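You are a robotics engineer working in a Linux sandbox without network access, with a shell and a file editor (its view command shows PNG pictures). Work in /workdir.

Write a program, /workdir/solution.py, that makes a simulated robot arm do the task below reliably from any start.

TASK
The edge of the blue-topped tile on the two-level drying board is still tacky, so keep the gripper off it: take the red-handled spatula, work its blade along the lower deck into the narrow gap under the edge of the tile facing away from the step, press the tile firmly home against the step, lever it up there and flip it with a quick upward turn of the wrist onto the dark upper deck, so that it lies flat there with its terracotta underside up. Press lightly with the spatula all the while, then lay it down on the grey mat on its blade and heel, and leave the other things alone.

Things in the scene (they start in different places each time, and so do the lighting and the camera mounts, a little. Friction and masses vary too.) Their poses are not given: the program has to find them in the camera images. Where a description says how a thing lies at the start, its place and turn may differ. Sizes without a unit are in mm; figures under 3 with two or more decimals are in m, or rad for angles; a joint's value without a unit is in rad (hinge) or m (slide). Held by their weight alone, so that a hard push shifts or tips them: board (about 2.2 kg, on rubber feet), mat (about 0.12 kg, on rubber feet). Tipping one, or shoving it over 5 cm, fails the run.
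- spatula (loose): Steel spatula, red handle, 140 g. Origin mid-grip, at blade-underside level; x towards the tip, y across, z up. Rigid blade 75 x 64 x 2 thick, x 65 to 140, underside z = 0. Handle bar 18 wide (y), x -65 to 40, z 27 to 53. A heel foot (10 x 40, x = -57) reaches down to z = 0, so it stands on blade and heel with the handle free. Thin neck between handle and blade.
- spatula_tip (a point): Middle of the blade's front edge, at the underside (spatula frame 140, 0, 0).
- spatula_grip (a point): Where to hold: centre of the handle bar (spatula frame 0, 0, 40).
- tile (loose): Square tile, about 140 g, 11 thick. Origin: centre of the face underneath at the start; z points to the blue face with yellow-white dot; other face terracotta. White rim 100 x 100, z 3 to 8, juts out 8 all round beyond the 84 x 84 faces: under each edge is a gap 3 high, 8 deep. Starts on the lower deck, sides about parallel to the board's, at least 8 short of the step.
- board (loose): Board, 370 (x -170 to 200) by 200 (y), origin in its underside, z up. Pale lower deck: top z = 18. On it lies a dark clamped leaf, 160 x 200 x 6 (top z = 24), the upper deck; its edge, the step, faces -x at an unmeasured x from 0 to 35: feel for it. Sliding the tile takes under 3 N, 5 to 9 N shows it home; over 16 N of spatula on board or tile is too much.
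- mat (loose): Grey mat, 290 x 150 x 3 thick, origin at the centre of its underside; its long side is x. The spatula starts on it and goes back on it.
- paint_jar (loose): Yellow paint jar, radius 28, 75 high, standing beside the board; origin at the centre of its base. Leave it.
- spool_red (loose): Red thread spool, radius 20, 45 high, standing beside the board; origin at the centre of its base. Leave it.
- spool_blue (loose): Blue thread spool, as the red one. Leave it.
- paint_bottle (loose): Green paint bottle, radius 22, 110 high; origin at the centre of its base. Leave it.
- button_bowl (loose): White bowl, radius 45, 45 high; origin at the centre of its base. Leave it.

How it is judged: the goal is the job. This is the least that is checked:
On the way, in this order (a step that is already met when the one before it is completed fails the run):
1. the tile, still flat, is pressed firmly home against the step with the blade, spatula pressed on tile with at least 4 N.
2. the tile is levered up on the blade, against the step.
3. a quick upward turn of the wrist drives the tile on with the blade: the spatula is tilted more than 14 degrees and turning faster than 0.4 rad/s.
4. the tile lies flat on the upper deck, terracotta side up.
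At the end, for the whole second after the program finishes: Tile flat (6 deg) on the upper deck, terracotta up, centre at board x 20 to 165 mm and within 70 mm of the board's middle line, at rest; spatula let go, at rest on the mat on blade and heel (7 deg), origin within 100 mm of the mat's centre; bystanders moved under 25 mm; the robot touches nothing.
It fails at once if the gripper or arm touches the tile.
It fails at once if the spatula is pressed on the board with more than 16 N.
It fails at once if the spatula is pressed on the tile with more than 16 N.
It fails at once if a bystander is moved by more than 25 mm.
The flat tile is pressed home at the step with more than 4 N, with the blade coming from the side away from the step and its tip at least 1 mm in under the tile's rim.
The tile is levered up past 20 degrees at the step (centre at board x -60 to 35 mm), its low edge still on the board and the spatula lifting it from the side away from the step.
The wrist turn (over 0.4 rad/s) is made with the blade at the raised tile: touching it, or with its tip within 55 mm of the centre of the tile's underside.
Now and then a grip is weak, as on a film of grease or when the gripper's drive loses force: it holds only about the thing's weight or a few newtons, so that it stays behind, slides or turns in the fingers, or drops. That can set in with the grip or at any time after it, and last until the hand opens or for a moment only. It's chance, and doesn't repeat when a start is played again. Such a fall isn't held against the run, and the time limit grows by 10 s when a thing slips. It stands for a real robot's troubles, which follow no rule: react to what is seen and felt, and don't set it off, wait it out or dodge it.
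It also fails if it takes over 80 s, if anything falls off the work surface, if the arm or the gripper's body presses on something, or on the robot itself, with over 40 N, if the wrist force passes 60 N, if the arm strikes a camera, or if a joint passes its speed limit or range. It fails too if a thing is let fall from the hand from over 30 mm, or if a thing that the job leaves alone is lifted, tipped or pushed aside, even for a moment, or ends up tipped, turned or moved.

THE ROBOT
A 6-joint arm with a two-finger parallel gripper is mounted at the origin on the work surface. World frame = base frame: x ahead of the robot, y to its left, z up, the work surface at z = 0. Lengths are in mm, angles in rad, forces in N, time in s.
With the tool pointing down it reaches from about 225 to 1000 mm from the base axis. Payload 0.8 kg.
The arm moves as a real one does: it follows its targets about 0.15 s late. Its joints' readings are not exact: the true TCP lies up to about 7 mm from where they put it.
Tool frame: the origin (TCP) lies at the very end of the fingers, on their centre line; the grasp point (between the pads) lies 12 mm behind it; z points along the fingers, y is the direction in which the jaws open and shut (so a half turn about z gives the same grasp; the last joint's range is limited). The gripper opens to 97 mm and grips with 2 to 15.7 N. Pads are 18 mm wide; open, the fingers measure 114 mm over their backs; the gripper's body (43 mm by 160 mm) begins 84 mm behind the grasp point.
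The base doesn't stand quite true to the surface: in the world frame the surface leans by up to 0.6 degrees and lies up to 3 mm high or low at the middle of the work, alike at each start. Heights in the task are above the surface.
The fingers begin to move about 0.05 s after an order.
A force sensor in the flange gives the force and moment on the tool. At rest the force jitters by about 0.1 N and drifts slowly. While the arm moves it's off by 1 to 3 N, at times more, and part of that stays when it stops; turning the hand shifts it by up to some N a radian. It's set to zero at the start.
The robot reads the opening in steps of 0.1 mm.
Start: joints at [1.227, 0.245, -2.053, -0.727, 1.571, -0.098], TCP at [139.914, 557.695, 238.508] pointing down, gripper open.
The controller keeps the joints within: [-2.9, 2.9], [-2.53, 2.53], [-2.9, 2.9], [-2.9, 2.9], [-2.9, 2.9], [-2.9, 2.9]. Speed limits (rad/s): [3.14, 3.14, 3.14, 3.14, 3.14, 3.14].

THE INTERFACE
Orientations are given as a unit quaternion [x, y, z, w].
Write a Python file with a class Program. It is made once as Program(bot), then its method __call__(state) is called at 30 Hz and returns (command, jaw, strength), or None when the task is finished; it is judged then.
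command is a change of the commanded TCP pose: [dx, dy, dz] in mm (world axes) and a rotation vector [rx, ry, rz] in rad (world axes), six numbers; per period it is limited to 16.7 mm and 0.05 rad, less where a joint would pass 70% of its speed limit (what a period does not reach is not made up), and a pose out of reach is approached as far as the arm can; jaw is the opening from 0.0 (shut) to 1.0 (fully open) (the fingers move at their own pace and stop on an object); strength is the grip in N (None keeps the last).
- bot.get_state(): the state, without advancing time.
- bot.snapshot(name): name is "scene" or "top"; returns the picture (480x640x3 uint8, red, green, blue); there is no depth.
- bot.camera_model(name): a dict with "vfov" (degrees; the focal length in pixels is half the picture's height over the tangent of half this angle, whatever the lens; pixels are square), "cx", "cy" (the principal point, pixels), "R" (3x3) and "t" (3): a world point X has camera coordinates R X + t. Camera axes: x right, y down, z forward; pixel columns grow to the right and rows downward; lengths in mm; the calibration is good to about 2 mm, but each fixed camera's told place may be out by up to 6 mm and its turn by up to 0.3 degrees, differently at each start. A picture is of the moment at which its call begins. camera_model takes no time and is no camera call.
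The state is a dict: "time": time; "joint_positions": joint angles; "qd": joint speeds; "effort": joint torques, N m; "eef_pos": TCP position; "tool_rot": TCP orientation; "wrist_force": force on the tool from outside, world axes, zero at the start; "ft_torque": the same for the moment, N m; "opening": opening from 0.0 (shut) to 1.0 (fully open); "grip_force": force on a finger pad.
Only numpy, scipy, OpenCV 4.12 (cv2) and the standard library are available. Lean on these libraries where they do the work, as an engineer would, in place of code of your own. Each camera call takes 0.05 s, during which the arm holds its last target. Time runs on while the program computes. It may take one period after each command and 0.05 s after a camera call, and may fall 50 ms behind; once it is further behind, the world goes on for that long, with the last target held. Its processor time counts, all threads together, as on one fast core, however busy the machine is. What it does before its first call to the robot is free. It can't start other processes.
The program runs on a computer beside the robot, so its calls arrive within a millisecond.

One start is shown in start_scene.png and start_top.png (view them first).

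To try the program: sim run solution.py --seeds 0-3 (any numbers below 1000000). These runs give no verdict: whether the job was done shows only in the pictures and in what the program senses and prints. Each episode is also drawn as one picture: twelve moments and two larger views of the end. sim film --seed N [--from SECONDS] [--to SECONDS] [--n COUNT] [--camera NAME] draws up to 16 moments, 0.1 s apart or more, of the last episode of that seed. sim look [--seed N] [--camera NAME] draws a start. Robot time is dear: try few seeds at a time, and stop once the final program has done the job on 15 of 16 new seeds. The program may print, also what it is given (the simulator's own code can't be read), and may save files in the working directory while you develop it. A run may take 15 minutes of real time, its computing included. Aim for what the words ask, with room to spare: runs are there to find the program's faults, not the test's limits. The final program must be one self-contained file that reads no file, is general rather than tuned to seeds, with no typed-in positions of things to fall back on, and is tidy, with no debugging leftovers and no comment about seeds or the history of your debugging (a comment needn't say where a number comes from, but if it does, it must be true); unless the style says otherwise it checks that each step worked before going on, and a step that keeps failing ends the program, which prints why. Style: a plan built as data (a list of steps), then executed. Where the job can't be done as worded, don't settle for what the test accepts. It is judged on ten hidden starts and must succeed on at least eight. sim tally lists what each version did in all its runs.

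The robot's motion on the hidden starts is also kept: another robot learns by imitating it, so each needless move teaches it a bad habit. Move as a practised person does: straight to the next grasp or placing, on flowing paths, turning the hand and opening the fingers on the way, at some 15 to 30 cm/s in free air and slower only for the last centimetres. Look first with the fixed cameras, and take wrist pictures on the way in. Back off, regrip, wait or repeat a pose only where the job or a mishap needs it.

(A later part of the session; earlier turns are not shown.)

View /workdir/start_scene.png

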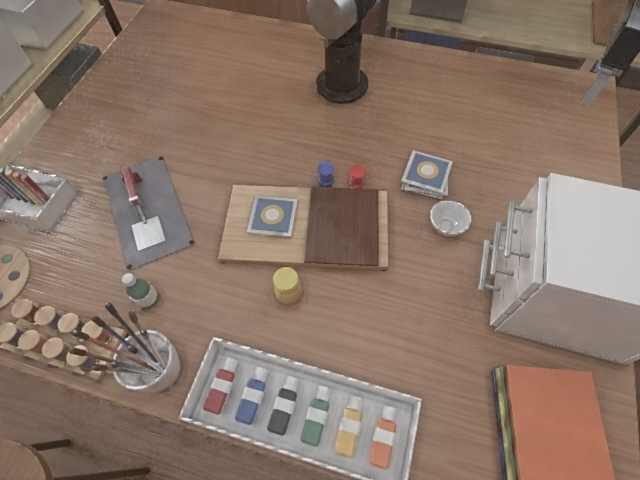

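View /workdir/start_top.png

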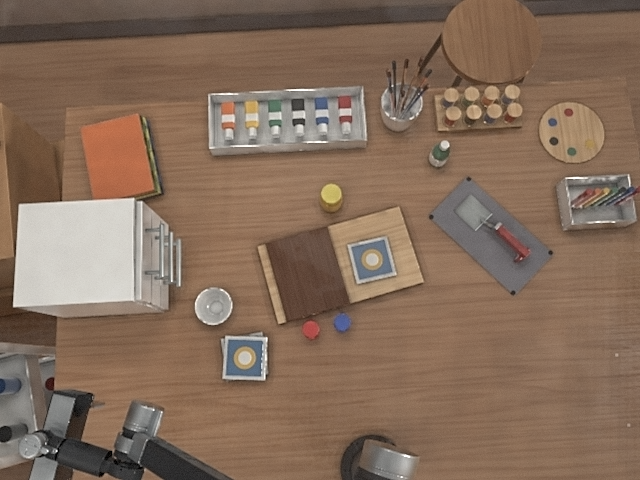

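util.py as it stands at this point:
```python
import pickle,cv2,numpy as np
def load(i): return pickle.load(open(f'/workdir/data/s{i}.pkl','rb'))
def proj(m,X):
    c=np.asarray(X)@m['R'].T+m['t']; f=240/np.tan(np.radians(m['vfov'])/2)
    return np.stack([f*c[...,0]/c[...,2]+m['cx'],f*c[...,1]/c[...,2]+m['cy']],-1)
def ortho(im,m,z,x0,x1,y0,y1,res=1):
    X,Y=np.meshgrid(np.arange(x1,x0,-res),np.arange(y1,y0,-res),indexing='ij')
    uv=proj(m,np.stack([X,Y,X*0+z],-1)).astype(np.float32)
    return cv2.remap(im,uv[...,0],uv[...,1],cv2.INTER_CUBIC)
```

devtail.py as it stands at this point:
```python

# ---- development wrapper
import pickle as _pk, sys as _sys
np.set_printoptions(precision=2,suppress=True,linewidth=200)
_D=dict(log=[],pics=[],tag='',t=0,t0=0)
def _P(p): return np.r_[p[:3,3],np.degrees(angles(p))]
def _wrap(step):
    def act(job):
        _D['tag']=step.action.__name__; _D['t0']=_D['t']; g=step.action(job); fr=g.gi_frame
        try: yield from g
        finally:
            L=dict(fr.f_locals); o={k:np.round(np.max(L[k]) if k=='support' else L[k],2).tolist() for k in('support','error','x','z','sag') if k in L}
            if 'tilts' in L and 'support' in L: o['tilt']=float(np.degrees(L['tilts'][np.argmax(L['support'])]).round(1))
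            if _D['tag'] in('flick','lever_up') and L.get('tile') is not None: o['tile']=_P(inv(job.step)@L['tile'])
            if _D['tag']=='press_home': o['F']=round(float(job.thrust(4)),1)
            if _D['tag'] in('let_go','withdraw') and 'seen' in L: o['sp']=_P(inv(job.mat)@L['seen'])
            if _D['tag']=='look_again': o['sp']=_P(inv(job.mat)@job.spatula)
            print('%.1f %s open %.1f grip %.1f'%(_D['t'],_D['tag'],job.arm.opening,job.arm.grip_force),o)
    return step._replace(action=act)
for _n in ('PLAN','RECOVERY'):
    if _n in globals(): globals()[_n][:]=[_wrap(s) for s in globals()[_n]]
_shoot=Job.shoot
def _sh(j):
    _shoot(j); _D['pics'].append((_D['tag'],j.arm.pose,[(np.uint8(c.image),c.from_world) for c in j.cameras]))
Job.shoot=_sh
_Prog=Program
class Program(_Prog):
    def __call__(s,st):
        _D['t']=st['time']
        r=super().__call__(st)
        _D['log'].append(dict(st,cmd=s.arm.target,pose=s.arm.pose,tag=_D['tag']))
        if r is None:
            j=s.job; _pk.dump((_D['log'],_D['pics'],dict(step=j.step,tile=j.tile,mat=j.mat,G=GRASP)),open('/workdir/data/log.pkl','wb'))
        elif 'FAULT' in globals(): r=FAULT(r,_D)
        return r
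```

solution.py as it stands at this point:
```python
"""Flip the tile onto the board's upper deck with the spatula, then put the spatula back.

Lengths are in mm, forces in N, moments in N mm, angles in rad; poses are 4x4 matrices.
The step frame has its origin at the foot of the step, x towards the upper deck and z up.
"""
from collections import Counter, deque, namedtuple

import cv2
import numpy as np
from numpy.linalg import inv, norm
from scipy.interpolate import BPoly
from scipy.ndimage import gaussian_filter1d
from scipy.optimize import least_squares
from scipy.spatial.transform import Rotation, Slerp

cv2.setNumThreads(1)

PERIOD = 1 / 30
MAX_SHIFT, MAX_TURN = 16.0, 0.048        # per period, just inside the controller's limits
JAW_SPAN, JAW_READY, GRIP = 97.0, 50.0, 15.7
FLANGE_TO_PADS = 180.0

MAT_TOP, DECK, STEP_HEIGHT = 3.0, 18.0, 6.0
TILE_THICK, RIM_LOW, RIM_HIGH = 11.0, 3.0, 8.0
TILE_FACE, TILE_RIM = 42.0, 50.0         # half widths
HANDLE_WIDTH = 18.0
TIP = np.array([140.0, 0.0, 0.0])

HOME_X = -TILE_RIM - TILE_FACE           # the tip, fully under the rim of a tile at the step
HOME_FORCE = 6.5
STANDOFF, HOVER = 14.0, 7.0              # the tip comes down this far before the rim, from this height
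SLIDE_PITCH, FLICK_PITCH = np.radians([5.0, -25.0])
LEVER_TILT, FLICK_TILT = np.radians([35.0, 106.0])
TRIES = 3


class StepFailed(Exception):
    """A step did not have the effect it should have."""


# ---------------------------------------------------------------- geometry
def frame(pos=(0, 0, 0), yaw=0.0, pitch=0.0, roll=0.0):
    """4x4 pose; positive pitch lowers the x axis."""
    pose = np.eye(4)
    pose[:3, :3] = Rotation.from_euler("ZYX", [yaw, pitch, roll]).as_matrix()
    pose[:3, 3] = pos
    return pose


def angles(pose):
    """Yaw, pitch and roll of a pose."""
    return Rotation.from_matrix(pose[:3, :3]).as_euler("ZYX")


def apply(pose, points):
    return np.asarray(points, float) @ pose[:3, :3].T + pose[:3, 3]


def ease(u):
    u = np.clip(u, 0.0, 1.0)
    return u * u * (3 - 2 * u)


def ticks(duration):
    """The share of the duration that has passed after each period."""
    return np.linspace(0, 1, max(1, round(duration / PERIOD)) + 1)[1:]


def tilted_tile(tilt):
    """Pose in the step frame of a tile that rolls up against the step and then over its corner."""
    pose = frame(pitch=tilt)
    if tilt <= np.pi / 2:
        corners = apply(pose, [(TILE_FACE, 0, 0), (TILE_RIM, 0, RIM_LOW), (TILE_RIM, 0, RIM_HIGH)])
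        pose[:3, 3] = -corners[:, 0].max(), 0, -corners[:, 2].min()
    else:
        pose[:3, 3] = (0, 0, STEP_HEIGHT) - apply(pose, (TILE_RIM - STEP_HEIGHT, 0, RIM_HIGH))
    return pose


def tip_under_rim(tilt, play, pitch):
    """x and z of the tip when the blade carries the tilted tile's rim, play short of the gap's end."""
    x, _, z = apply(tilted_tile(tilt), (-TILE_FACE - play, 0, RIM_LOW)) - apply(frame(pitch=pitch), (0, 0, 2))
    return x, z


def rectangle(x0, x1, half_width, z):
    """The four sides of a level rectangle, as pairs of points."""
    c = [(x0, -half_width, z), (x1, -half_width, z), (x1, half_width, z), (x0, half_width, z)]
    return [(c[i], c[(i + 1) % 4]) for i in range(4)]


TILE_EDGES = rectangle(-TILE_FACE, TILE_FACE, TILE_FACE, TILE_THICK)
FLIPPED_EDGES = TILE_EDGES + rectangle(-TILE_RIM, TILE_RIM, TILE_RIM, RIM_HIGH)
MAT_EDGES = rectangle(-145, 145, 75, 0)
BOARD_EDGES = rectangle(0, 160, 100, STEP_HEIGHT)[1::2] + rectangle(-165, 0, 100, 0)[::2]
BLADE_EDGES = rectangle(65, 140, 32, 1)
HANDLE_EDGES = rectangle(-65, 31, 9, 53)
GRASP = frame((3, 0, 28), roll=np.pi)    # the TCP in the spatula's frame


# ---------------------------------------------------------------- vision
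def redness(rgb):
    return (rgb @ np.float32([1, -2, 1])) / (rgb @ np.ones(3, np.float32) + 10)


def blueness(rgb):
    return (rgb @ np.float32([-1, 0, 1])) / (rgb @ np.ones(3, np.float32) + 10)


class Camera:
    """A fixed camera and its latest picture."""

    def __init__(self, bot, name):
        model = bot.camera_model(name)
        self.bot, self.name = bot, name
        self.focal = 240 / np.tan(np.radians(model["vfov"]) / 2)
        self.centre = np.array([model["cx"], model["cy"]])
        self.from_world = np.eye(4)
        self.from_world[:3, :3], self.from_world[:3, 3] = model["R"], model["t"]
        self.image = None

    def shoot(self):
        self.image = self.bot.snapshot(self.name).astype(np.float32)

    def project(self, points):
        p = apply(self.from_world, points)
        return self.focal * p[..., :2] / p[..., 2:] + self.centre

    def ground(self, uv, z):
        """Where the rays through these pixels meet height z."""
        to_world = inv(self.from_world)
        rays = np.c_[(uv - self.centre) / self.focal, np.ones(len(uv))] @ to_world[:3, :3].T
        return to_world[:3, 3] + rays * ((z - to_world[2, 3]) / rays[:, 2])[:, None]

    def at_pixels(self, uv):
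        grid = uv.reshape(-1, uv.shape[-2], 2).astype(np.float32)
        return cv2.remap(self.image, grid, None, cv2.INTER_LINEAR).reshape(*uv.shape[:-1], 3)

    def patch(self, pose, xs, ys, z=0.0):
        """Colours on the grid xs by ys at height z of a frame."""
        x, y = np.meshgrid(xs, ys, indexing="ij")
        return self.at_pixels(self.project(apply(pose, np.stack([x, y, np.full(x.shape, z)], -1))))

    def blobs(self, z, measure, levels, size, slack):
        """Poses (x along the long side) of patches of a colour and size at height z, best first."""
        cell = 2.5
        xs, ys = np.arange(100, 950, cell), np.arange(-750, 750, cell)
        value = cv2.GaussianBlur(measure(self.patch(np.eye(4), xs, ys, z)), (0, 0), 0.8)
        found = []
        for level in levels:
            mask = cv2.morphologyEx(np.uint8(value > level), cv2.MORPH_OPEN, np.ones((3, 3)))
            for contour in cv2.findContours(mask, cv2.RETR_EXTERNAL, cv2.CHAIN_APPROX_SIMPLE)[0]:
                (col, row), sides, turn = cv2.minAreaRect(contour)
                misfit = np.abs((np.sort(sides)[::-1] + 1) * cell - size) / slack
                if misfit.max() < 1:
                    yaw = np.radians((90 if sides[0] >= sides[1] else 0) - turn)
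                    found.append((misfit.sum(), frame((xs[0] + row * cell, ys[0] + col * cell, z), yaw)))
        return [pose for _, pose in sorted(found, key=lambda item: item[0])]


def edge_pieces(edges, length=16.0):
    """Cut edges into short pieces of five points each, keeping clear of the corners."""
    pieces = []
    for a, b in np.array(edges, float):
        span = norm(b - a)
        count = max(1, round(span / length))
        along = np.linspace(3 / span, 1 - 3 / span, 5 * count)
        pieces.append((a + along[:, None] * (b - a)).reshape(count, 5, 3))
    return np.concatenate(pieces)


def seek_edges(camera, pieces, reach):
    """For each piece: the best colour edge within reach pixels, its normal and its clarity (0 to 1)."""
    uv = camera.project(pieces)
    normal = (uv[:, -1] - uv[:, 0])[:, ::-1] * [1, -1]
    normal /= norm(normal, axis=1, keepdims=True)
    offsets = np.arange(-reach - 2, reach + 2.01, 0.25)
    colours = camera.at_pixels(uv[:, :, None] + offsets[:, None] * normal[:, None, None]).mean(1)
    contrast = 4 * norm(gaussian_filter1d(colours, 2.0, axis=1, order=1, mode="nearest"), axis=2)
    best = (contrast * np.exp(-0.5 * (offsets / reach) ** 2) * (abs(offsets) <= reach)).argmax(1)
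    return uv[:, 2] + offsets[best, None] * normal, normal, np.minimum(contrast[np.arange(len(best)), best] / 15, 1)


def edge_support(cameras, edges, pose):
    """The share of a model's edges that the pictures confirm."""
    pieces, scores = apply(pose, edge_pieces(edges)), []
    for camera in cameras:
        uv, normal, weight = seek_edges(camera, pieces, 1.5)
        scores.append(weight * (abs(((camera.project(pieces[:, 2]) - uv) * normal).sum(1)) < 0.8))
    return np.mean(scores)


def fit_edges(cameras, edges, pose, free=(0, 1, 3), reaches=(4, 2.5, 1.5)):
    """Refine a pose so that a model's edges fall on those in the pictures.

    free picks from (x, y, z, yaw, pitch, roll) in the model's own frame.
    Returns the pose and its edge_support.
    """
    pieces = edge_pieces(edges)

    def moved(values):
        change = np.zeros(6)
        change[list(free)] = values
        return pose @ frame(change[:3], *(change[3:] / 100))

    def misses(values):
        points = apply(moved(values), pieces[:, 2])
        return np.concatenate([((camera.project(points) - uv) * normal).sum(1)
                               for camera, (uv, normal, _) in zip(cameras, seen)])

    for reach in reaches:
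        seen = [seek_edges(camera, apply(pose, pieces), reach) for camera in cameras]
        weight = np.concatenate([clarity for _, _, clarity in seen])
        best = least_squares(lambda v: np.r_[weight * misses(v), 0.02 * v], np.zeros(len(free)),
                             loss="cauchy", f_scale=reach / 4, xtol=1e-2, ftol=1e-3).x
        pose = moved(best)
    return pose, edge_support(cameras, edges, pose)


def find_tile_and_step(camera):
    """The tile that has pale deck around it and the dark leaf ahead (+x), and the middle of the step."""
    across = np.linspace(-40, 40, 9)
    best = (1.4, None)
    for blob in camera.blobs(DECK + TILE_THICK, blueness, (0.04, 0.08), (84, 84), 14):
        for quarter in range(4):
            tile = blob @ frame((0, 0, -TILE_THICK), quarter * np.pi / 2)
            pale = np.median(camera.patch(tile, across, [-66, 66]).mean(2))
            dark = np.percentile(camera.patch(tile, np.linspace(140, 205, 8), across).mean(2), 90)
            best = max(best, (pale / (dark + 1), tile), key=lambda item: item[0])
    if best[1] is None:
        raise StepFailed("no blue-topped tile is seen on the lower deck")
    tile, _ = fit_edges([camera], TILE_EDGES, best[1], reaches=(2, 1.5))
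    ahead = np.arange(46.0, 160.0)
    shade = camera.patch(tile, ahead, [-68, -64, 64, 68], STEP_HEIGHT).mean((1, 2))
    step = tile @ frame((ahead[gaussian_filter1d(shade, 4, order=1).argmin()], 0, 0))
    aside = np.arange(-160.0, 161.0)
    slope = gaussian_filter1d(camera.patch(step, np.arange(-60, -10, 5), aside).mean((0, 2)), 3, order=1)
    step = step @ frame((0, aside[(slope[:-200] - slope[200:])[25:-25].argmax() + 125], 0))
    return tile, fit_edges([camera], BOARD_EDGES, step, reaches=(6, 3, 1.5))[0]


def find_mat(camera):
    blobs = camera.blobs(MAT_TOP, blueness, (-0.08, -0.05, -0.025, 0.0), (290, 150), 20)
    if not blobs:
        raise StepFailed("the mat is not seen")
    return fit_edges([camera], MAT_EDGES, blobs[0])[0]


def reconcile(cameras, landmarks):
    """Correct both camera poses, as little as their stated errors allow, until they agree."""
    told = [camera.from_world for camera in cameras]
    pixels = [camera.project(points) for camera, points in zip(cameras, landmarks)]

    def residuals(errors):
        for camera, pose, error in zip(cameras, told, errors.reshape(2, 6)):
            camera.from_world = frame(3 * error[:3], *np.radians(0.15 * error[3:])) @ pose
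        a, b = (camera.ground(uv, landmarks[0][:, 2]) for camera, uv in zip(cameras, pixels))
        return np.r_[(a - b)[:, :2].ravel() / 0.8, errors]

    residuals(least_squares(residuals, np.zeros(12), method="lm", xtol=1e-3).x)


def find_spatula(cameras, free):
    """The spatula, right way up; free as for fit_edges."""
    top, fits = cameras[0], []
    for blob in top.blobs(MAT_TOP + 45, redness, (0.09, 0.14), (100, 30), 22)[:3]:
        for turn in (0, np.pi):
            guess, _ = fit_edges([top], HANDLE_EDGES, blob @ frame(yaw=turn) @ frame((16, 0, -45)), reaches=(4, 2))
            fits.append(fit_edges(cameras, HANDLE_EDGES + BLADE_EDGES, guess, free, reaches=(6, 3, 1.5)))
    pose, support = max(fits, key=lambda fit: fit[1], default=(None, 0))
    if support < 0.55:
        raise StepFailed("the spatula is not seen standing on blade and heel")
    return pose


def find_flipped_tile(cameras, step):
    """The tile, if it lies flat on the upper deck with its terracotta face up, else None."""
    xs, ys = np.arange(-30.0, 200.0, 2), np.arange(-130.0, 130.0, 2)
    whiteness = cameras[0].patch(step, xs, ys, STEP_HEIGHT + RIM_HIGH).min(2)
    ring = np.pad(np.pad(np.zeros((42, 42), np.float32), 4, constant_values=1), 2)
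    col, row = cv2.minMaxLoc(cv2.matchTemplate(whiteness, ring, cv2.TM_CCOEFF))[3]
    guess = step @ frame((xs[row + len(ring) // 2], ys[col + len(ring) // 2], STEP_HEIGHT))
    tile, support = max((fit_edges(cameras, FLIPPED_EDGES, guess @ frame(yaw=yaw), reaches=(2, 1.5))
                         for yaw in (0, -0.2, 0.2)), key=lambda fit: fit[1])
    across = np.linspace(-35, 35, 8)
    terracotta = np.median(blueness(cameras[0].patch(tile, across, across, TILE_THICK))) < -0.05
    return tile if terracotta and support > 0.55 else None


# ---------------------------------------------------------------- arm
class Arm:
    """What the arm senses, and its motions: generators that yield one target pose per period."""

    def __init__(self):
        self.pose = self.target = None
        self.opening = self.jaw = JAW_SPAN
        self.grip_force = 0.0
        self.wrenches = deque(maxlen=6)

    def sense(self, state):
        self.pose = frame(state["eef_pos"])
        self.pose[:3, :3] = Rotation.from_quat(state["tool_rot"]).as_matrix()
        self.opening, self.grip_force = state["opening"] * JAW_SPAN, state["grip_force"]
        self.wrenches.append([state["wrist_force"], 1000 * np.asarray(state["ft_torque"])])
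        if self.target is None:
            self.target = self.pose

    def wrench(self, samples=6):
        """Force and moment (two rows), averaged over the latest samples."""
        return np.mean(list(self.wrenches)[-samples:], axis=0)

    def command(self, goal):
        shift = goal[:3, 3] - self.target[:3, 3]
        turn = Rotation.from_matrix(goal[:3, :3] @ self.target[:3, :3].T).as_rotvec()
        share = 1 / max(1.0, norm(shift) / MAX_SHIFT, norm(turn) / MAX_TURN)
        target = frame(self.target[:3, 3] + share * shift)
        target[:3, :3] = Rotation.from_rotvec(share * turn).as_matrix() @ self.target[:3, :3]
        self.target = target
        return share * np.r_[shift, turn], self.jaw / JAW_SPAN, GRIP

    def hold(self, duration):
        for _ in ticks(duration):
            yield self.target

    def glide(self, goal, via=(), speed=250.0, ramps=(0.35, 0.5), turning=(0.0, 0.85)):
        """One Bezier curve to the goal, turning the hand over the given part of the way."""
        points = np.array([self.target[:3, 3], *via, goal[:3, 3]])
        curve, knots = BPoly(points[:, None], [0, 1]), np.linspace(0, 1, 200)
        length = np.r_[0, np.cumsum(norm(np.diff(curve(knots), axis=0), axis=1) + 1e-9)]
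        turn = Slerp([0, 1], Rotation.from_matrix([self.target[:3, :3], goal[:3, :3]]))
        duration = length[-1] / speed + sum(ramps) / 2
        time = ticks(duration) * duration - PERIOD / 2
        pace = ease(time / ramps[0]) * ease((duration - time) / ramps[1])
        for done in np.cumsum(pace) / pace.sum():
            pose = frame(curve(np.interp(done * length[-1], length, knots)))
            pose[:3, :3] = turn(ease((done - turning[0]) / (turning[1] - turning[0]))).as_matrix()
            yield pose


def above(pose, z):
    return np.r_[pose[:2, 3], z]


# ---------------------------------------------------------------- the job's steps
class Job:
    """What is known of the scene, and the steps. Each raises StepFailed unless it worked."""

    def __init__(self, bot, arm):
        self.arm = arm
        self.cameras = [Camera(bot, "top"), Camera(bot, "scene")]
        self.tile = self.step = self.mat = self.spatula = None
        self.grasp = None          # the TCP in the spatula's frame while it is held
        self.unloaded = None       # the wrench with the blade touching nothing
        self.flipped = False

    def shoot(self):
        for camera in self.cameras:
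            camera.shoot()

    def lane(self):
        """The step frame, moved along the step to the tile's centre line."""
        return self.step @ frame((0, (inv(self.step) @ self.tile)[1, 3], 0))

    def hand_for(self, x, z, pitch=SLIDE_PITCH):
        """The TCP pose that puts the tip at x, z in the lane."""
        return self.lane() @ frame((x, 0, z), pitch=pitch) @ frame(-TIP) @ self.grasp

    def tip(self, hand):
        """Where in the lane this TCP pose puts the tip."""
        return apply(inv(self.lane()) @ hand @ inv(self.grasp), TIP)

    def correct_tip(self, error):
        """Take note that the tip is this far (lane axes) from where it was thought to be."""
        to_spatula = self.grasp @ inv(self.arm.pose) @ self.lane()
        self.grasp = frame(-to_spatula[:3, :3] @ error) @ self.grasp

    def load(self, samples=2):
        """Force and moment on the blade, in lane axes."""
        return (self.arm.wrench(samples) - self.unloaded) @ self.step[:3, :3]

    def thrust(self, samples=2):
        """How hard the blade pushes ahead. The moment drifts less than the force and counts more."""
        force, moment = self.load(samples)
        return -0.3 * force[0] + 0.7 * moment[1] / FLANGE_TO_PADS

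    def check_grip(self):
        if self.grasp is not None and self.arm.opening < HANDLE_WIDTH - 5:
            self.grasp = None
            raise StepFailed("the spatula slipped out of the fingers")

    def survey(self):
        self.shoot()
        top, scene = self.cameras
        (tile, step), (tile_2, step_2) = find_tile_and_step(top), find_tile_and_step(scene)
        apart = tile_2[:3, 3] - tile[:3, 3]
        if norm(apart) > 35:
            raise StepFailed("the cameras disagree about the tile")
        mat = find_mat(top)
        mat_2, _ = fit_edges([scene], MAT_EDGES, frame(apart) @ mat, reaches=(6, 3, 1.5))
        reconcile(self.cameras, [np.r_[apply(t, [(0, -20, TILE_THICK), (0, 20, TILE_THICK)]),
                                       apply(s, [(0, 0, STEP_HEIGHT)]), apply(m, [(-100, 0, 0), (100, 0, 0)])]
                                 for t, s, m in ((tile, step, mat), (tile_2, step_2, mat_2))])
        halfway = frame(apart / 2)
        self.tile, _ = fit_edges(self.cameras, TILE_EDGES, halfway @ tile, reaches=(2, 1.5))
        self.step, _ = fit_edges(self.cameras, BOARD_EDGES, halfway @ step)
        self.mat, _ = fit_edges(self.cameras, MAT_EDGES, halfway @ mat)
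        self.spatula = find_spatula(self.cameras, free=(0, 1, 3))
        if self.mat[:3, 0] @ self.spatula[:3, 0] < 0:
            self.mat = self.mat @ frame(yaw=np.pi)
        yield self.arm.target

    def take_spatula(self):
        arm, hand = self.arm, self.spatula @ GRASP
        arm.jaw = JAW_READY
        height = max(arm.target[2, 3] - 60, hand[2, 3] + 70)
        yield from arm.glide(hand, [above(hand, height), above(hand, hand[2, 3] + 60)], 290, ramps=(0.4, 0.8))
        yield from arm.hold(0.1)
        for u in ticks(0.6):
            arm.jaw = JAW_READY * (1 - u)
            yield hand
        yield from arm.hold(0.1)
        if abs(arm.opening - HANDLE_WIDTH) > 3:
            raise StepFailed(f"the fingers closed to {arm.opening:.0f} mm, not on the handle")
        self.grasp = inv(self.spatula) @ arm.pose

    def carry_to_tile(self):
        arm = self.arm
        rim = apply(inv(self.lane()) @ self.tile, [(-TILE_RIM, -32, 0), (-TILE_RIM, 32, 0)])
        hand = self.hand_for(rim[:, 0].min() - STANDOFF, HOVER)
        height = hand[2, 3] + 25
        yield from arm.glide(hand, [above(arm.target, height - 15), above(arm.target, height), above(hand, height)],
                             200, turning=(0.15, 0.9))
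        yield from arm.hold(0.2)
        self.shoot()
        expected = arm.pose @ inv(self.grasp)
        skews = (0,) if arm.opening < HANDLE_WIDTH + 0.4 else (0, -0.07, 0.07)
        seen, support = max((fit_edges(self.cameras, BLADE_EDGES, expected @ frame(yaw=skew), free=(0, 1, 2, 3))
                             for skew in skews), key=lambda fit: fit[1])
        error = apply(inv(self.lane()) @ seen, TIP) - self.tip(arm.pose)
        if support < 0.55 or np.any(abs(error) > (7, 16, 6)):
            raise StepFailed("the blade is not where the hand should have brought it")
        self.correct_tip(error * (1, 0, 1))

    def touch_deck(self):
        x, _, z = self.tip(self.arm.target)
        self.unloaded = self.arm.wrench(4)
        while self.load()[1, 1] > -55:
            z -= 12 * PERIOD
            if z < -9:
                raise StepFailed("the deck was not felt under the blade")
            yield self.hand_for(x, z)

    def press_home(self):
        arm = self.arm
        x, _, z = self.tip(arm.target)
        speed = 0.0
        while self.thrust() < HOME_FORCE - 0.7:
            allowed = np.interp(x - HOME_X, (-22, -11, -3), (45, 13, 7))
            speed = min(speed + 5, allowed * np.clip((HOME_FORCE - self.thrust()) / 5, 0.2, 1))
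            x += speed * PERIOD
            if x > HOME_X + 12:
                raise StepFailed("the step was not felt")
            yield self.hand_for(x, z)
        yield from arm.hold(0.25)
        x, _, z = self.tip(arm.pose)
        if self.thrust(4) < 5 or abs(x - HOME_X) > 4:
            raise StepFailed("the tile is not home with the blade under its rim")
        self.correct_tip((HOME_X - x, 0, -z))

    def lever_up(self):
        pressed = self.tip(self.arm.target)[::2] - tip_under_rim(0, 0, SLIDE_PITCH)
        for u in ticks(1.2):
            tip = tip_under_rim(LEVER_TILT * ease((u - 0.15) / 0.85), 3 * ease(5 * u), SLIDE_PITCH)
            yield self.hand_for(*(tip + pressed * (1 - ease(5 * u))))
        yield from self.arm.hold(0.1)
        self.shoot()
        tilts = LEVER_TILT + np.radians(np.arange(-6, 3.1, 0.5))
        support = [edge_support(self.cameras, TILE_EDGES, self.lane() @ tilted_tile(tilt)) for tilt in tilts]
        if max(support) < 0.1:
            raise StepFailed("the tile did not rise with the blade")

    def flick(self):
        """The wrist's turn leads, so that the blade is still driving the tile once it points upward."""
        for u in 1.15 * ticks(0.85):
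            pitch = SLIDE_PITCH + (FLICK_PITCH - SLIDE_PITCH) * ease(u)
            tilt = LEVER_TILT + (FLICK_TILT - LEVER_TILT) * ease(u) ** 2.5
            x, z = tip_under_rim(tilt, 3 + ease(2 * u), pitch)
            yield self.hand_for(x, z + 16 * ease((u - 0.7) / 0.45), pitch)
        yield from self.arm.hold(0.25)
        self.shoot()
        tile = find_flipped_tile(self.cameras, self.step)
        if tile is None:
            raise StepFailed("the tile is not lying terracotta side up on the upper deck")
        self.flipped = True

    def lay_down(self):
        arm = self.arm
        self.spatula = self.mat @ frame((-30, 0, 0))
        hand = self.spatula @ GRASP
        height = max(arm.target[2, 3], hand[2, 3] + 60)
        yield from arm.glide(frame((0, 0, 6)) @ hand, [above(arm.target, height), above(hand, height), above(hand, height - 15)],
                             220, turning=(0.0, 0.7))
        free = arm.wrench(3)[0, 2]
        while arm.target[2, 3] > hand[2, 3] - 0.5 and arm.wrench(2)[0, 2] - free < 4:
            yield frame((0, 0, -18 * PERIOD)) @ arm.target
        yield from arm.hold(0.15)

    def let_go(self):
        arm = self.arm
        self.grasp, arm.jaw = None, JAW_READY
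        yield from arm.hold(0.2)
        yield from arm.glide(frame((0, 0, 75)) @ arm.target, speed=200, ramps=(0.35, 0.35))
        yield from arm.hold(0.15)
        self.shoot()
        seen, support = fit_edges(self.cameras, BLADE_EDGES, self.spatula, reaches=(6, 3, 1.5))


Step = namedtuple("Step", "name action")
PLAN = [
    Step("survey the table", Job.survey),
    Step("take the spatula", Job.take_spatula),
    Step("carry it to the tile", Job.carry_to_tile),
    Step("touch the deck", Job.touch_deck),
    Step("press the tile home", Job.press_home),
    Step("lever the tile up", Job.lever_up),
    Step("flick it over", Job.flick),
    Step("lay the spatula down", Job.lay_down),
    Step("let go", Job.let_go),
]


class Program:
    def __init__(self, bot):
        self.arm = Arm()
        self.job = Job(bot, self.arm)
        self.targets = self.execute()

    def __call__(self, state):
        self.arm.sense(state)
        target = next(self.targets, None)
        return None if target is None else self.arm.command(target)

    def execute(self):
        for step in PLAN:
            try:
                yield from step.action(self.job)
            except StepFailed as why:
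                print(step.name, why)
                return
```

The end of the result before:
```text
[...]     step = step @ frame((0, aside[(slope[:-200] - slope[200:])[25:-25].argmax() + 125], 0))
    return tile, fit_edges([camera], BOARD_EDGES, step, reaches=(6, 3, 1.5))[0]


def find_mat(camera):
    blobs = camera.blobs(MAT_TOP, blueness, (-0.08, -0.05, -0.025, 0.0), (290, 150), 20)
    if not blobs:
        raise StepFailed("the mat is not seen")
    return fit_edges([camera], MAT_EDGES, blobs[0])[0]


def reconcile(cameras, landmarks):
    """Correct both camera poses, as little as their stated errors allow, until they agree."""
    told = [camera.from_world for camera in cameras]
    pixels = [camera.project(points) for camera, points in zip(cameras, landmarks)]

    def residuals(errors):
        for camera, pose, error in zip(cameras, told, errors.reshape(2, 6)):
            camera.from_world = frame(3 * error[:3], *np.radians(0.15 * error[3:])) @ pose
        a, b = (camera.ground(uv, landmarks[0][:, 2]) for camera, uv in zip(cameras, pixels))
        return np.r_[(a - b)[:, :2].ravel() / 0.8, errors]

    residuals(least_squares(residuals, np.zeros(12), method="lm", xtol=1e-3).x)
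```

```bash
cd /workdir; python3 - <<'E'
s=open('solution.py').read()
def between(a,b,new):
    global s
    i=s.index(a); j=s.index(b,i) if b else len(s); s=s[:i]+new+s[j:]
def rep(a,b):
    global s
    assert a in s,a; s=s.replace(a,b)
rep('''def find_tile_and_step(camera):
    """The tile that has pale deck around it and the dark leaf ahead (+x), and the middle of the step."""''','''def find_tile(camera):
    """The blue-topped tile that has pale deck beside it and the dark leaf ahead of it (+x)."""''')
rep('''    tile, _ = fit_edges([camera], TILE_EDGES, best[1], reaches=(2, 1.5))
''','''    return fit_edges([camera], TILE_EDGES, best[1], reaches=(2, 1.5))[0]


def find_step(camera, tile):
    """The step frame, from the change of shade ahead of the tile and the board's long sides."""
''')
rep("(0.04, 0.08), (84, 84)","(0.015, 0.04, 0.08), (84, 84)")
rep('''def reconcile(''','''def disparity(cameras, tile):
    """How far the second camera places the tile from where the first one does."""
    slack = 30
    small, large = np.arange(-55.0, 56.0), np.arange(-55.0 - slack, 56.0 + slack)
    match = cv2.matchTemplate(cameras[1].patch(tile, large, large, TILE_THICK),
                              cameras[0].patch(tile, small, small, TILE_THICK), cv2.TM_CCOEFF_NORMED)
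    col, row = cv2.minMaxLoc(match)[3]
    return tile[:3, :3] @ (row - slack, col - slack, 0)


def reconcile(''')
between('def find_spatula','def find_flipped','''def find_spatula(cameras, stances):
    """The spatula, right way up in one of these stances."""
    top, fits = cameras[0], []
    for floor, pitch, free in stances:
        blobs = top.blobs(floor + 45, redness, (0.06, 0.09, 0.14), (100, 30), 22)[:4]
        for blob, turn in product(blobs, (0, np.pi)):
            guess = blob @ frame(yaw=turn, pitch=pitch) @ frame((16, 0, -45))
            guess, _ = fit_edges([top], HANDLE_EDGES, guess, reaches=(3,))
            pose, support = fit_edges(cameras, HANDLE_EDGES + BLADE_EDGES, guess, free, reaches=(6, 3, 1.5))
            fits.append((pose, support - 0.04 * (len(free) - len(LEVEL))))
            if fits[-1][1] > 0.8:
                return pose
    pose, support = max(fits, key=lambda fit: fit[1], default=(None, 0))
    if support < SEEN:
        raise StepFailed("the spatula is not seen standing on blade and heel")
    return pose


''')
rep("free=(0, 1, 3), reaches=(4","free=LEVEL, reaches=(4")
rep("terracotta and support > 0.55","terracotta and support > SEEN")
rep("from collections import Counter, deque, namedtuple\n","from collections import Counter, deque, namedtuple\nfrom itertools import product\n")
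rep('''GRASP = frame((3, 0, 28), roll=np.pi)    # the TCP in the spatula's frame
''','''GRASP = frame((3, 0, 28), roll=np.pi)    # the TCP in the spatula's frame
PARKED = frame((-30, 0, 0))              # the spatula's place on the mat

SEEN = 0.53                              # the edge support at which a model counts as seen
LEVEL, LEANING = (0, 1, 3), (0, 1, 2, 3, 4)   # degrees of freedom for fit_edges
# How the spatula may stand: height of its origin, pitch, degrees of freedom.
ON_MAT = [(MAT_TOP, 0.0, LEVEL)]
ANYWHERE = ON_MAT + [(DECK, 0.0, LEVEL), (DECK / 2, -0.12, LEANING), (DECK + 3, -0.06, LEANING)]
''')
rep("deque(maxlen=6)","deque(maxlen=10)"); rep("def wrench(self, samples=6)","def wrench(self, samples)")
rep('''        duration = length[-1] / speed + sum(ramps) / 2
''','''        turn_time = 1.5 * (turn(1) * turn(0).inv()).magnitude() / (turning[1] - turning[0]) / TURN_SPEED
        duration = max(length[-1] / speed, turn_time) + sum(ramps) / 2
''')
rep("JAW_SPAN, JAW_READY, GRIP","TURN_SPEED = 1.3\nJAW_SPAN, JAW_READY, GRIP")
rep("np.radians([5.0, -25.0])","np.radians([6.0, -24.0])")
rep('''        self.flipped = False
''','''        self.raised = 0.0          # the tilt of the tile while it rests on the blade
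        self.flipped = self.parked = False
''')
between('    def check_grip(',None,'''    def held(self):
        """The spatula's pose, going by the hand's."""
        return self.arm.pose @ inv(self.grasp)

    def rim_x(self):
        """Where in the lane the blade would first meet the tile's rim."""
        return apply(inv(self.lane()) @ self.tile, [(-TILE_RIM, -32, 0), (-TILE_RIM, 32, 0)])[:, 0].min()

    def surveyed(self):
        return self.spatula is not None

    def holding(self):
        return self.grasp is not None

    def to_flip(self):
        return not self.flipped

    def unfinished(self):
        return not (self.flipped and self.parked)

    def blade_at_tile(self):
        return self.holding() and self.to_flip() and self.tip(self.arm.target)[0] > self.rim_x() - 3

    def watch_for_drop(self):
        if self.holding() and self.arm.opening < HANDLE_WIDTH - 5:
            self.grasp = None
            raise StepFailed("the spatula slipped out of the fingers")

    def check_grip(self):
        if self.arm.grip_force < GRIP / 2:
            raise StepFailed("the grip has lost its force")

    def check_free_running(self):
        if self.thrust() > 9:
            raise StepFailed("the blade is jamming")

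    def survey(self):
        self.shoot()
        top, scene = self.cameras
        tile = find_tile(top)
        models = [(TILE_EDGES, tile, (2, 1.5)), (BOARD_EDGES, find_step(top, tile), (3, 1.5)),
                  (MAT_EDGES, find_mat(top), (5, 3, 1.5))]
        apart = disparity(self.cameras, tile)

        def refit(cameras, shift):
            return [fit_edges(cameras, edges, frame(shift) @ pose, reaches=reaches)[0]
                    for edges, pose, reaches in models]

        def landmarks(tile, step, mat):
            return np.r_[apply(tile, [(0, -20, TILE_THICK), (0, 20, TILE_THICK)]),
                         apply(step, [(0, 0, STEP_HEIGHT)]), apply(mat, [(-100, 0, 0), (100, 0, 0)])]

        reconcile(self.cameras, [landmarks(*(pose for _, pose, _ in models)), landmarks(*refit([scene], apart))])
        self.tile, self.step, self.mat = refit(self.cameras, apart / 2)
        self.spatula = find_spatula(self.cameras, ON_MAT)
        if self.mat[:3, 0] @ self.spatula[:3, 0] < 0:
            self.mat = self.mat @ frame(yaw=np.pi)
        yield self.arm.target

    def take_spatula(self):
        arm, hand = self.arm, self.spatula @ GRASP
        if abs(apply(inv(self.tile), hand[:3, 3])[:2]).max() < TILE_RIM + 30:
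            raise StepFailed("the handle lies too near the tile to be gripped")
        arm.jaw = JAW_READY
        height = max(arm.target[2, 3] - 60, hand[2, 3] + 70)
        yield from arm.glide(hand, [above(hand, height), above(hand, hand[2, 3] + 60)], 290, ramps=(0.4, 0.8))
        yield from arm.hold(0.1)
        for u in ticks(0.6):
            arm.jaw = JAW_READY * (1 - u)
            yield hand
        if abs(arm.opening - HANDLE_WIDTH) > 3:
            raise StepFailed(f"the fingers closed to {arm.opening:.0f} mm, not on the handle")
        self.grasp, self.raised, self.parked = inv(self.spatula) @ arm.pose, 0.0, False

    def carry_to_tile(self):
        arm, hand = self.arm, self.hand_for(self.rim_x() - STANDOFF, HOVER)
        height = hand[2, 3] + 25
        via = [above(arm.target, height - 15), above(arm.target, height), above(hand, height)]
        yield from arm.glide(hand, via, 200, turning=(0.12, 0.95))
        yield from arm.hold(0.25)
        self.shoot()
        # A handle that sits askew between the pads holds the fingers a little further apart.
        skews = (0,) if arm.opening < HANDLE_WIDTH + 0.4 else (0, -0.07, 0.07)
        seen, support = max((fit_edges(self.cameras, BLADE_EDGES, self.held() @ frame(yaw=skew), (0, 1, 2, 3),
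                                       reaches=(6, 3, 1.5)) for skew in skews), key=lambda fit: fit[1])
        error = apply(inv(self.lane()) @ seen, TIP) - self.tip(arm.pose)
        if support < SEEN or np.any(abs(error) > (10, 20, 9)):
            raise StepFailed("the blade is not where the hand should have brought it")
        self.check_grip()
        self.correct_tip(error * (1, 0, 1))

    def touch_deck(self):
        """Lower the tip until the deck pushes it up, which shows in the wrist's pitching moment."""
        x, _, z = self.tip(self.arm.target)
        self.unloaded = self.arm.wrench(3)
        while z > -2.5 or self.load(4)[1, 1] > -TOUCH_MOMENT:
            if self.tip(self.arm.pose)[2] > 4:
                self.unloaded = self.arm.wrench(10)
            z -= np.interp(z, (1, 5), (11, 22)) * PERIOD
            if z < -11:
                raise StepFailed("the deck was not felt under the blade")
            yield self.hand_for(x, z)

    def push(self):
        """Slide the blade ahead, keeping its tip on the deck, until it is firmly stopped."""
        arm = self.arm
        x, _, z = self.tip(arm.target)
        speed, lowest, floor = 0.0, np.inf, z - 3
        while self.thrust() < HOME_FORCE - 0.7:
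            allowed = np.interp(x - HOME_X, (-22, -11, -3), (40, 14, 8))
            speed = min(speed + 4, allowed * np.clip((HOME_FORCE - self.thrust()) / 5, 0.25, 1))
            x += speed * PERIOD
            if x > HOME_X + 12:
                raise StepFailed("the step was not felt")
            # The handle gives in the fingers when the arm dips, so the arm must not rise again.
            height = self.tip(arm.pose)[2]
            lowest = min(lowest, height)
            z = max(floor, z - 0.2 * (height - lowest))
            yield self.hand_for(x, z)
        yield from arm.hold(0.25)

    def work_in(self):
        """With a corner caught on the rim, ease off and rock the blade down into the gap."""
        x, _, z = self.tip(self.arm.target)
        for u in ticks(2.0):
            yield self.hand_for(x - 1.5 * ease(5 * u), z - 3 * u, roll=0.05 * np.sin(2 * np.pi * u))
        yield from self.arm.hold(0.1)

    def press_home(self):
        yield from self.push()
        if self.tip(self.arm.pose)[0] < HOME_X - 4.5:
            yield from self.work_in()
            yield from self.push()
        x, _, z = self.tip(self.arm.pose)
        if self.thrust(4) < 5 or abs(x - HOME_X) > 5:
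            raise StepFailed("the tile is not home with the blade under its rim")
        self.check_grip()
        self.correct_tip((HOME_X - x, 0, -z))

    def lever_up(self):
        arm = self.arm
        yield from arm.glide(self.hand_for(HOME_X - PLAY, self.tip(arm.target)[2]), speed=60, ramps=(0.1, 0.1))
        for _ in ticks(0.3):
            if self.thrust() < 3:
                break
            yield arm.target
        start = self.tip(arm.target)[::2] - tip_under_rim(0, PLAY, SLIDE_PITCH)
        for u in ticks(0.9):
            self.raised = LEVER_TILT * ease(u)
            yield self.hand_for(*(tip_under_rim(self.raised, PLAY, SLIDE_PITCH) + start * (1 - ease(3 * u))))
            self.check_free_running()
        yield from arm.hold(0.15)
        self.shoot()
        tilts = LEVER_TILT + np.radians(np.arange(-6, 4))
        support = [edge_support(self.cameras, TILE_EDGES, self.lane() @ tilted_tile(tilt)) for tilt in tilts]
        tile, support = fit_edges(self.cameras, TILE_EDGES, self.lane() @ tilted_tile(tilts[np.argmax(support)]),
                                  LEANING, reaches=(2, 1.5))
        if support < SEEN or abs(angles(inv(self.step) @ tile)[1] - LEVER_TILT) > np.radians(8):
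            raise StepFailed("the tile did not rise with the blade")
        self.check_grip()

    def flick(self):
        """The wrist's turn leads, so that the blade is still driving the tile once it points upward."""
        self.raised = 0.0
        for u in 1.15 * ticks(0.85):
            pitch = SLIDE_PITCH + (FLICK_PITCH - SLIDE_PITCH) * ease(u)
            tilt = LEVER_TILT + (FLICK_TILT - LEVER_TILT) * ease(u) ** 2.5
            x, z = tip_under_rim(tilt, PLAY + ease(2 * u), pitch)
            yield self.hand_for(x, z + 16 * ease((u - 0.7) / 0.45), pitch)
            self.check_free_running()
        for _ in range(2):
            yield from self.arm.hold(0.3)
            self.shoot()
            tile = find_flipped_tile(self.cameras, self.step)
            if tile is not None:
                self.tile, self.flipped = tile, True
                return
        raise StepFailed("the tile is not lying terracotta side up on the upper deck")

    def lay_down(self, feel_from=6.0):
        arm, hand = self.arm, self.mat @ PARKED @ GRASP
        height = max(arm.target[2, 3], hand[2, 3] + 55 + feel_from)
        via = [above(arm.target, height)] * 2 + [above(hand, height), above(hand, height - 15)]
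        yield from arm.glide(frame((0, 0, feel_from)) @ hand, via, 220, turning=(0.03, 0.75))
        yield from arm.hold(0.1)
        free = arm.wrench(3)[0, 2]
        while arm.target[2, 3] > hand[2, 3] - 0.5 and arm.wrench(2)[0, 2] - free < 6:
            yield frame((0, 0, -20 * PERIOD)) @ arm.target
        yield from arm.hold(0.15)

    def let_go(self):
        arm = self.arm
        self.grasp, arm.jaw = None, JAW_READY
        yield from arm.hold(0.15)
        yield from arm.glide(frame((0, 0, 75)) @ arm.target, speed=200, ramps=(0.35, 0.35))
        yield from arm.hold(0.15)
        self.shoot()
        seen, support = fit_edges(self.cameras, BLADE_EDGES, self.mat @ PARKED, reaches=(7, 4, 1.5))
        if support < SEEN:
            raise StepFailed("the blade is not lying where it was put")
        self.spatula, self.parked = seen, True

    def back_out(self):
        """Let a raised tile down again and draw the blade clear of it."""
        arm, raised = self.arm, self.raised
        if raised:
            for u in ticks(1.0):
                self.raised = raised * (1 - ease(u))
                x, z = tip_under_rim(self.raised, PLAY + 2 * ease(4 * u), SLIDE_PITCH)
                yield self.hand_for(x, z + 3 * u)
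        back = self.rim_x() - STANDOFF - self.tip(arm.target)[0]
        yield from arm.glide(frame(self.step[:3, :3] @ (back, 0, 5)) @ arm.target, speed=120)

    def free_blade(self):
        yield from self.back_out()
        yield from self.arm.hold(0.3)
        self.shoot()
        self.tile = find_tile(self.cameras[0])

    def set_down_gently(self):
        yield from self.lay_down(feel_from=25.0)

    def stand_clear(self):
        """Open the hand and raise it behind the spatula, out of the cameras' way."""
        arm = self.arm
        self.grasp, arm.jaw = None, JAW_READY
        yield from arm.hold(0.25)
        if arm.target[2, 3] < CLEAR_HEIGHT - 1:
            clear = frame(above(arm.target, CLEAR_HEIGHT), angles(arm.target)[0]) @ frame((-110, 0, 0), roll=np.pi)
            yield from arm.glide(clear, [above(arm.target, CLEAR_HEIGHT)] * 2, turning=(0.3, 1.0))
            yield from arm.hold(0.2)

    def look_again(self):
        self.shoot()
        tile = find_flipped_tile(self.cameras, self.step)
        if tile is not None:
            self.tile, self.flipped = tile, True
        elif not self.flipped:
            self.tile = find_tile(self.cameras[0])
        self.spatula = find_spatula(self.cameras, ANYWHERE)
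        feet = apply(inv(self.mat) @ self.spatula, [(140, -32, 0), (140, 32, 0), (-62, -20, 0), (-62, 20, 0)])
        self.parked = bool(np.all(abs(feet) < (145, 75, 6)))
        yield self.arm.target


# ---------------------------------------------------------------- the plan
Step = namedtuple("Step", "name action when")

PLAN = [
    Step("survey the table", Job.survey, lambda job: not job.surveyed()),
    Step("take the spatula", Job.take_spatula, Job.unfinished),
    Step("free the blade", Job.free_blade, Job.blade_at_tile),
    Step("carry it to the tile", Job.carry_to_tile, Job.to_flip),
    Step("touch the deck", Job.touch_deck, Job.to_flip),
    Step("press the tile home", Job.press_home, Job.to_flip),
    Step("lever the tile up", Job.lever_up, Job.to_flip),
    Step("flick it over", Job.flick, Job.to_flip),
    Step("lay the spatula down", Job.lay_down, Job.holding),
    Step("let go", Job.let_go, Job.holding),
]

# After a failed step these come first, and then whatever is left to do of the plan.
RECOVERY = [
    Step("back out", Job.back_out, Job.blade_at_tile),
    Step("set the spatula down", Job.set_down_gently, Job.holding),
    Step("stand clear", Job.stand_clear, Job.surveyed),
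    Step("look again", Job.look_again, Job.surveyed),
]


class Program:
    def __init__(self, bot):
        self.arm = Arm()
        self.job = Job(bot, self.arm)
        self.targets = self.execute()

    def __call__(self, state):
        self.arm.sense(state)
        target = next(self.targets, None)
        return None if target is None else self.arm.command(target)

    def execute(self):
        steps, failures = deque(PLAN), Counter()
        while steps:
            step = steps.popleft()
            if not step.when(self.job):
                continue
            try:
                for target in step.action(self.job):
                    yield target
                    self.job.watch_for_drop()
            except StepFailed as why:
                print(f"'{step.name}' failed: {why}")
                if TRIES in failures.values():
                    return
                failures[step.name] += 1
                steps = deque(RECOVERY)
                if failures[step.name] < TRIES:
                    steps.extend(PLAN)
                else:
                    print(f"Giving up after {TRIES} tries.")
''')
rep('''pitch=SLIDE_PITCH):
        """The TCP''','''pitch=SLIDE_PITCH, roll=0.0):
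        """The TCP'''); rep("frame((x, 0, z), pitch=pitch)","frame((x, 0, z), 0, pitch, roll)")
rep("HOME_FORCE = 6.5\n","HOME_FORCE, TOUCH_MOMENT = 6.8, 50.0\nPLAY = 3.0                               # left between the tip and the gap's end while levering\n")
rep("TRIES = 3","CLEAR_HEIGHT = 160.0\nTRIES = 3")
open('solution.py','w').write(s)
d=open('devtail.py').read()
d=d.replace("            if 'tilts' in L and 'support' in L: o['tilt']=float(np.degrees(L['tilts'][np.argmax(L['support'])]).round(1))\n","").replace("np.round(np.max(L[k]) if k=='support' else L[k],2)","np.round(np.float64(L[k]),2)")
open('devtail.py','w').write(d)
E
cat > t5.py <<'E'
from solution import *; import solution,time
from util import load
class Bot:
    def __init__(s,d): s.d=d
    def camera_model(s,n): return s.d[n][1]
    def snapshot(s,n): return s.d[n][0]
np.set_printoptions(precision=1,suppress=True,linewidth=200)
def P(p): return np.r_[p[:2,3],np.degrees(angles(p)[0])]
if __name__=='__main__':
  for i in range(40):
    j=Job(Bot(load(i)),Arm()); t0=time.process_time()
    try: list(j.survey())
    except StepFailed as e: print(i,e); continue
    t=time.process_time()-t0
    b=j.cameras[0].blobs(55,lambda c:-redness(c)*(c[...,1]>c[...,0]),(.08,),(45,35),22); b=[x for x in b if x[1,3]<-100]
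    print(i,P(j.step),P(inv(j.step)@j.tile),P(inv(j.mat)@j.spatula),[round(float(edge_support(j.cameras,e,p)),2) for e,p in((TILE_EDGES,j.tile),(BOARD_EDGES,j.step),(MAT_EDGES,j.mat),(HANDLE_EDGES+BLADE_EDGES,j.spatula),(BLADE_EDGES,j.spatula))],round(t,2),'bottle',[P(inv(j.lane())@x)[:2] for x in b[:1]],find_flipped_tile(j.cameras,j.step),P(inv(j.spatula)@find_spatula(j.cameras,ANYWHERE)))
E
OMP_NUM_THREADS=1 python3 t5.py
```

```text
Traceback (most recent call last):
  File "/workdir/t5.py", line 12, in <module>
    try: list(j.survey())
         ~~~~^^^^^^^^^^^^
  File "/workdir/solution.py", line 470, in survey
    reconcile(self.cameras, [landmarks(*(pose for _, pose, _ in models)), landmarks(*refit([scene], apart))])
                             ~~~~~~~~~^^^^^^^^^^^^^^^^^^^^^^^^^^^^^^^^^^
  File "/workdir/solution.py", line 468, in landmarks
    apply(step, [(0, 0, STEP_HEIGHT)]), apply(mat, [(-100, 0, 0), (100, 0, 0)])]
    ~~~~~^^^^^^^^^^^^^^^^^^^^^^^^^^^^^
  File "/workdir/solution.py", line 60, in apply
    return np.asarray(points, float) @ pose[:3, :3].T + pose[:3, 3]
                                       ~~~~^^^^^^^^
TypeError: tuple indices must be integers or slices, not tuple
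```

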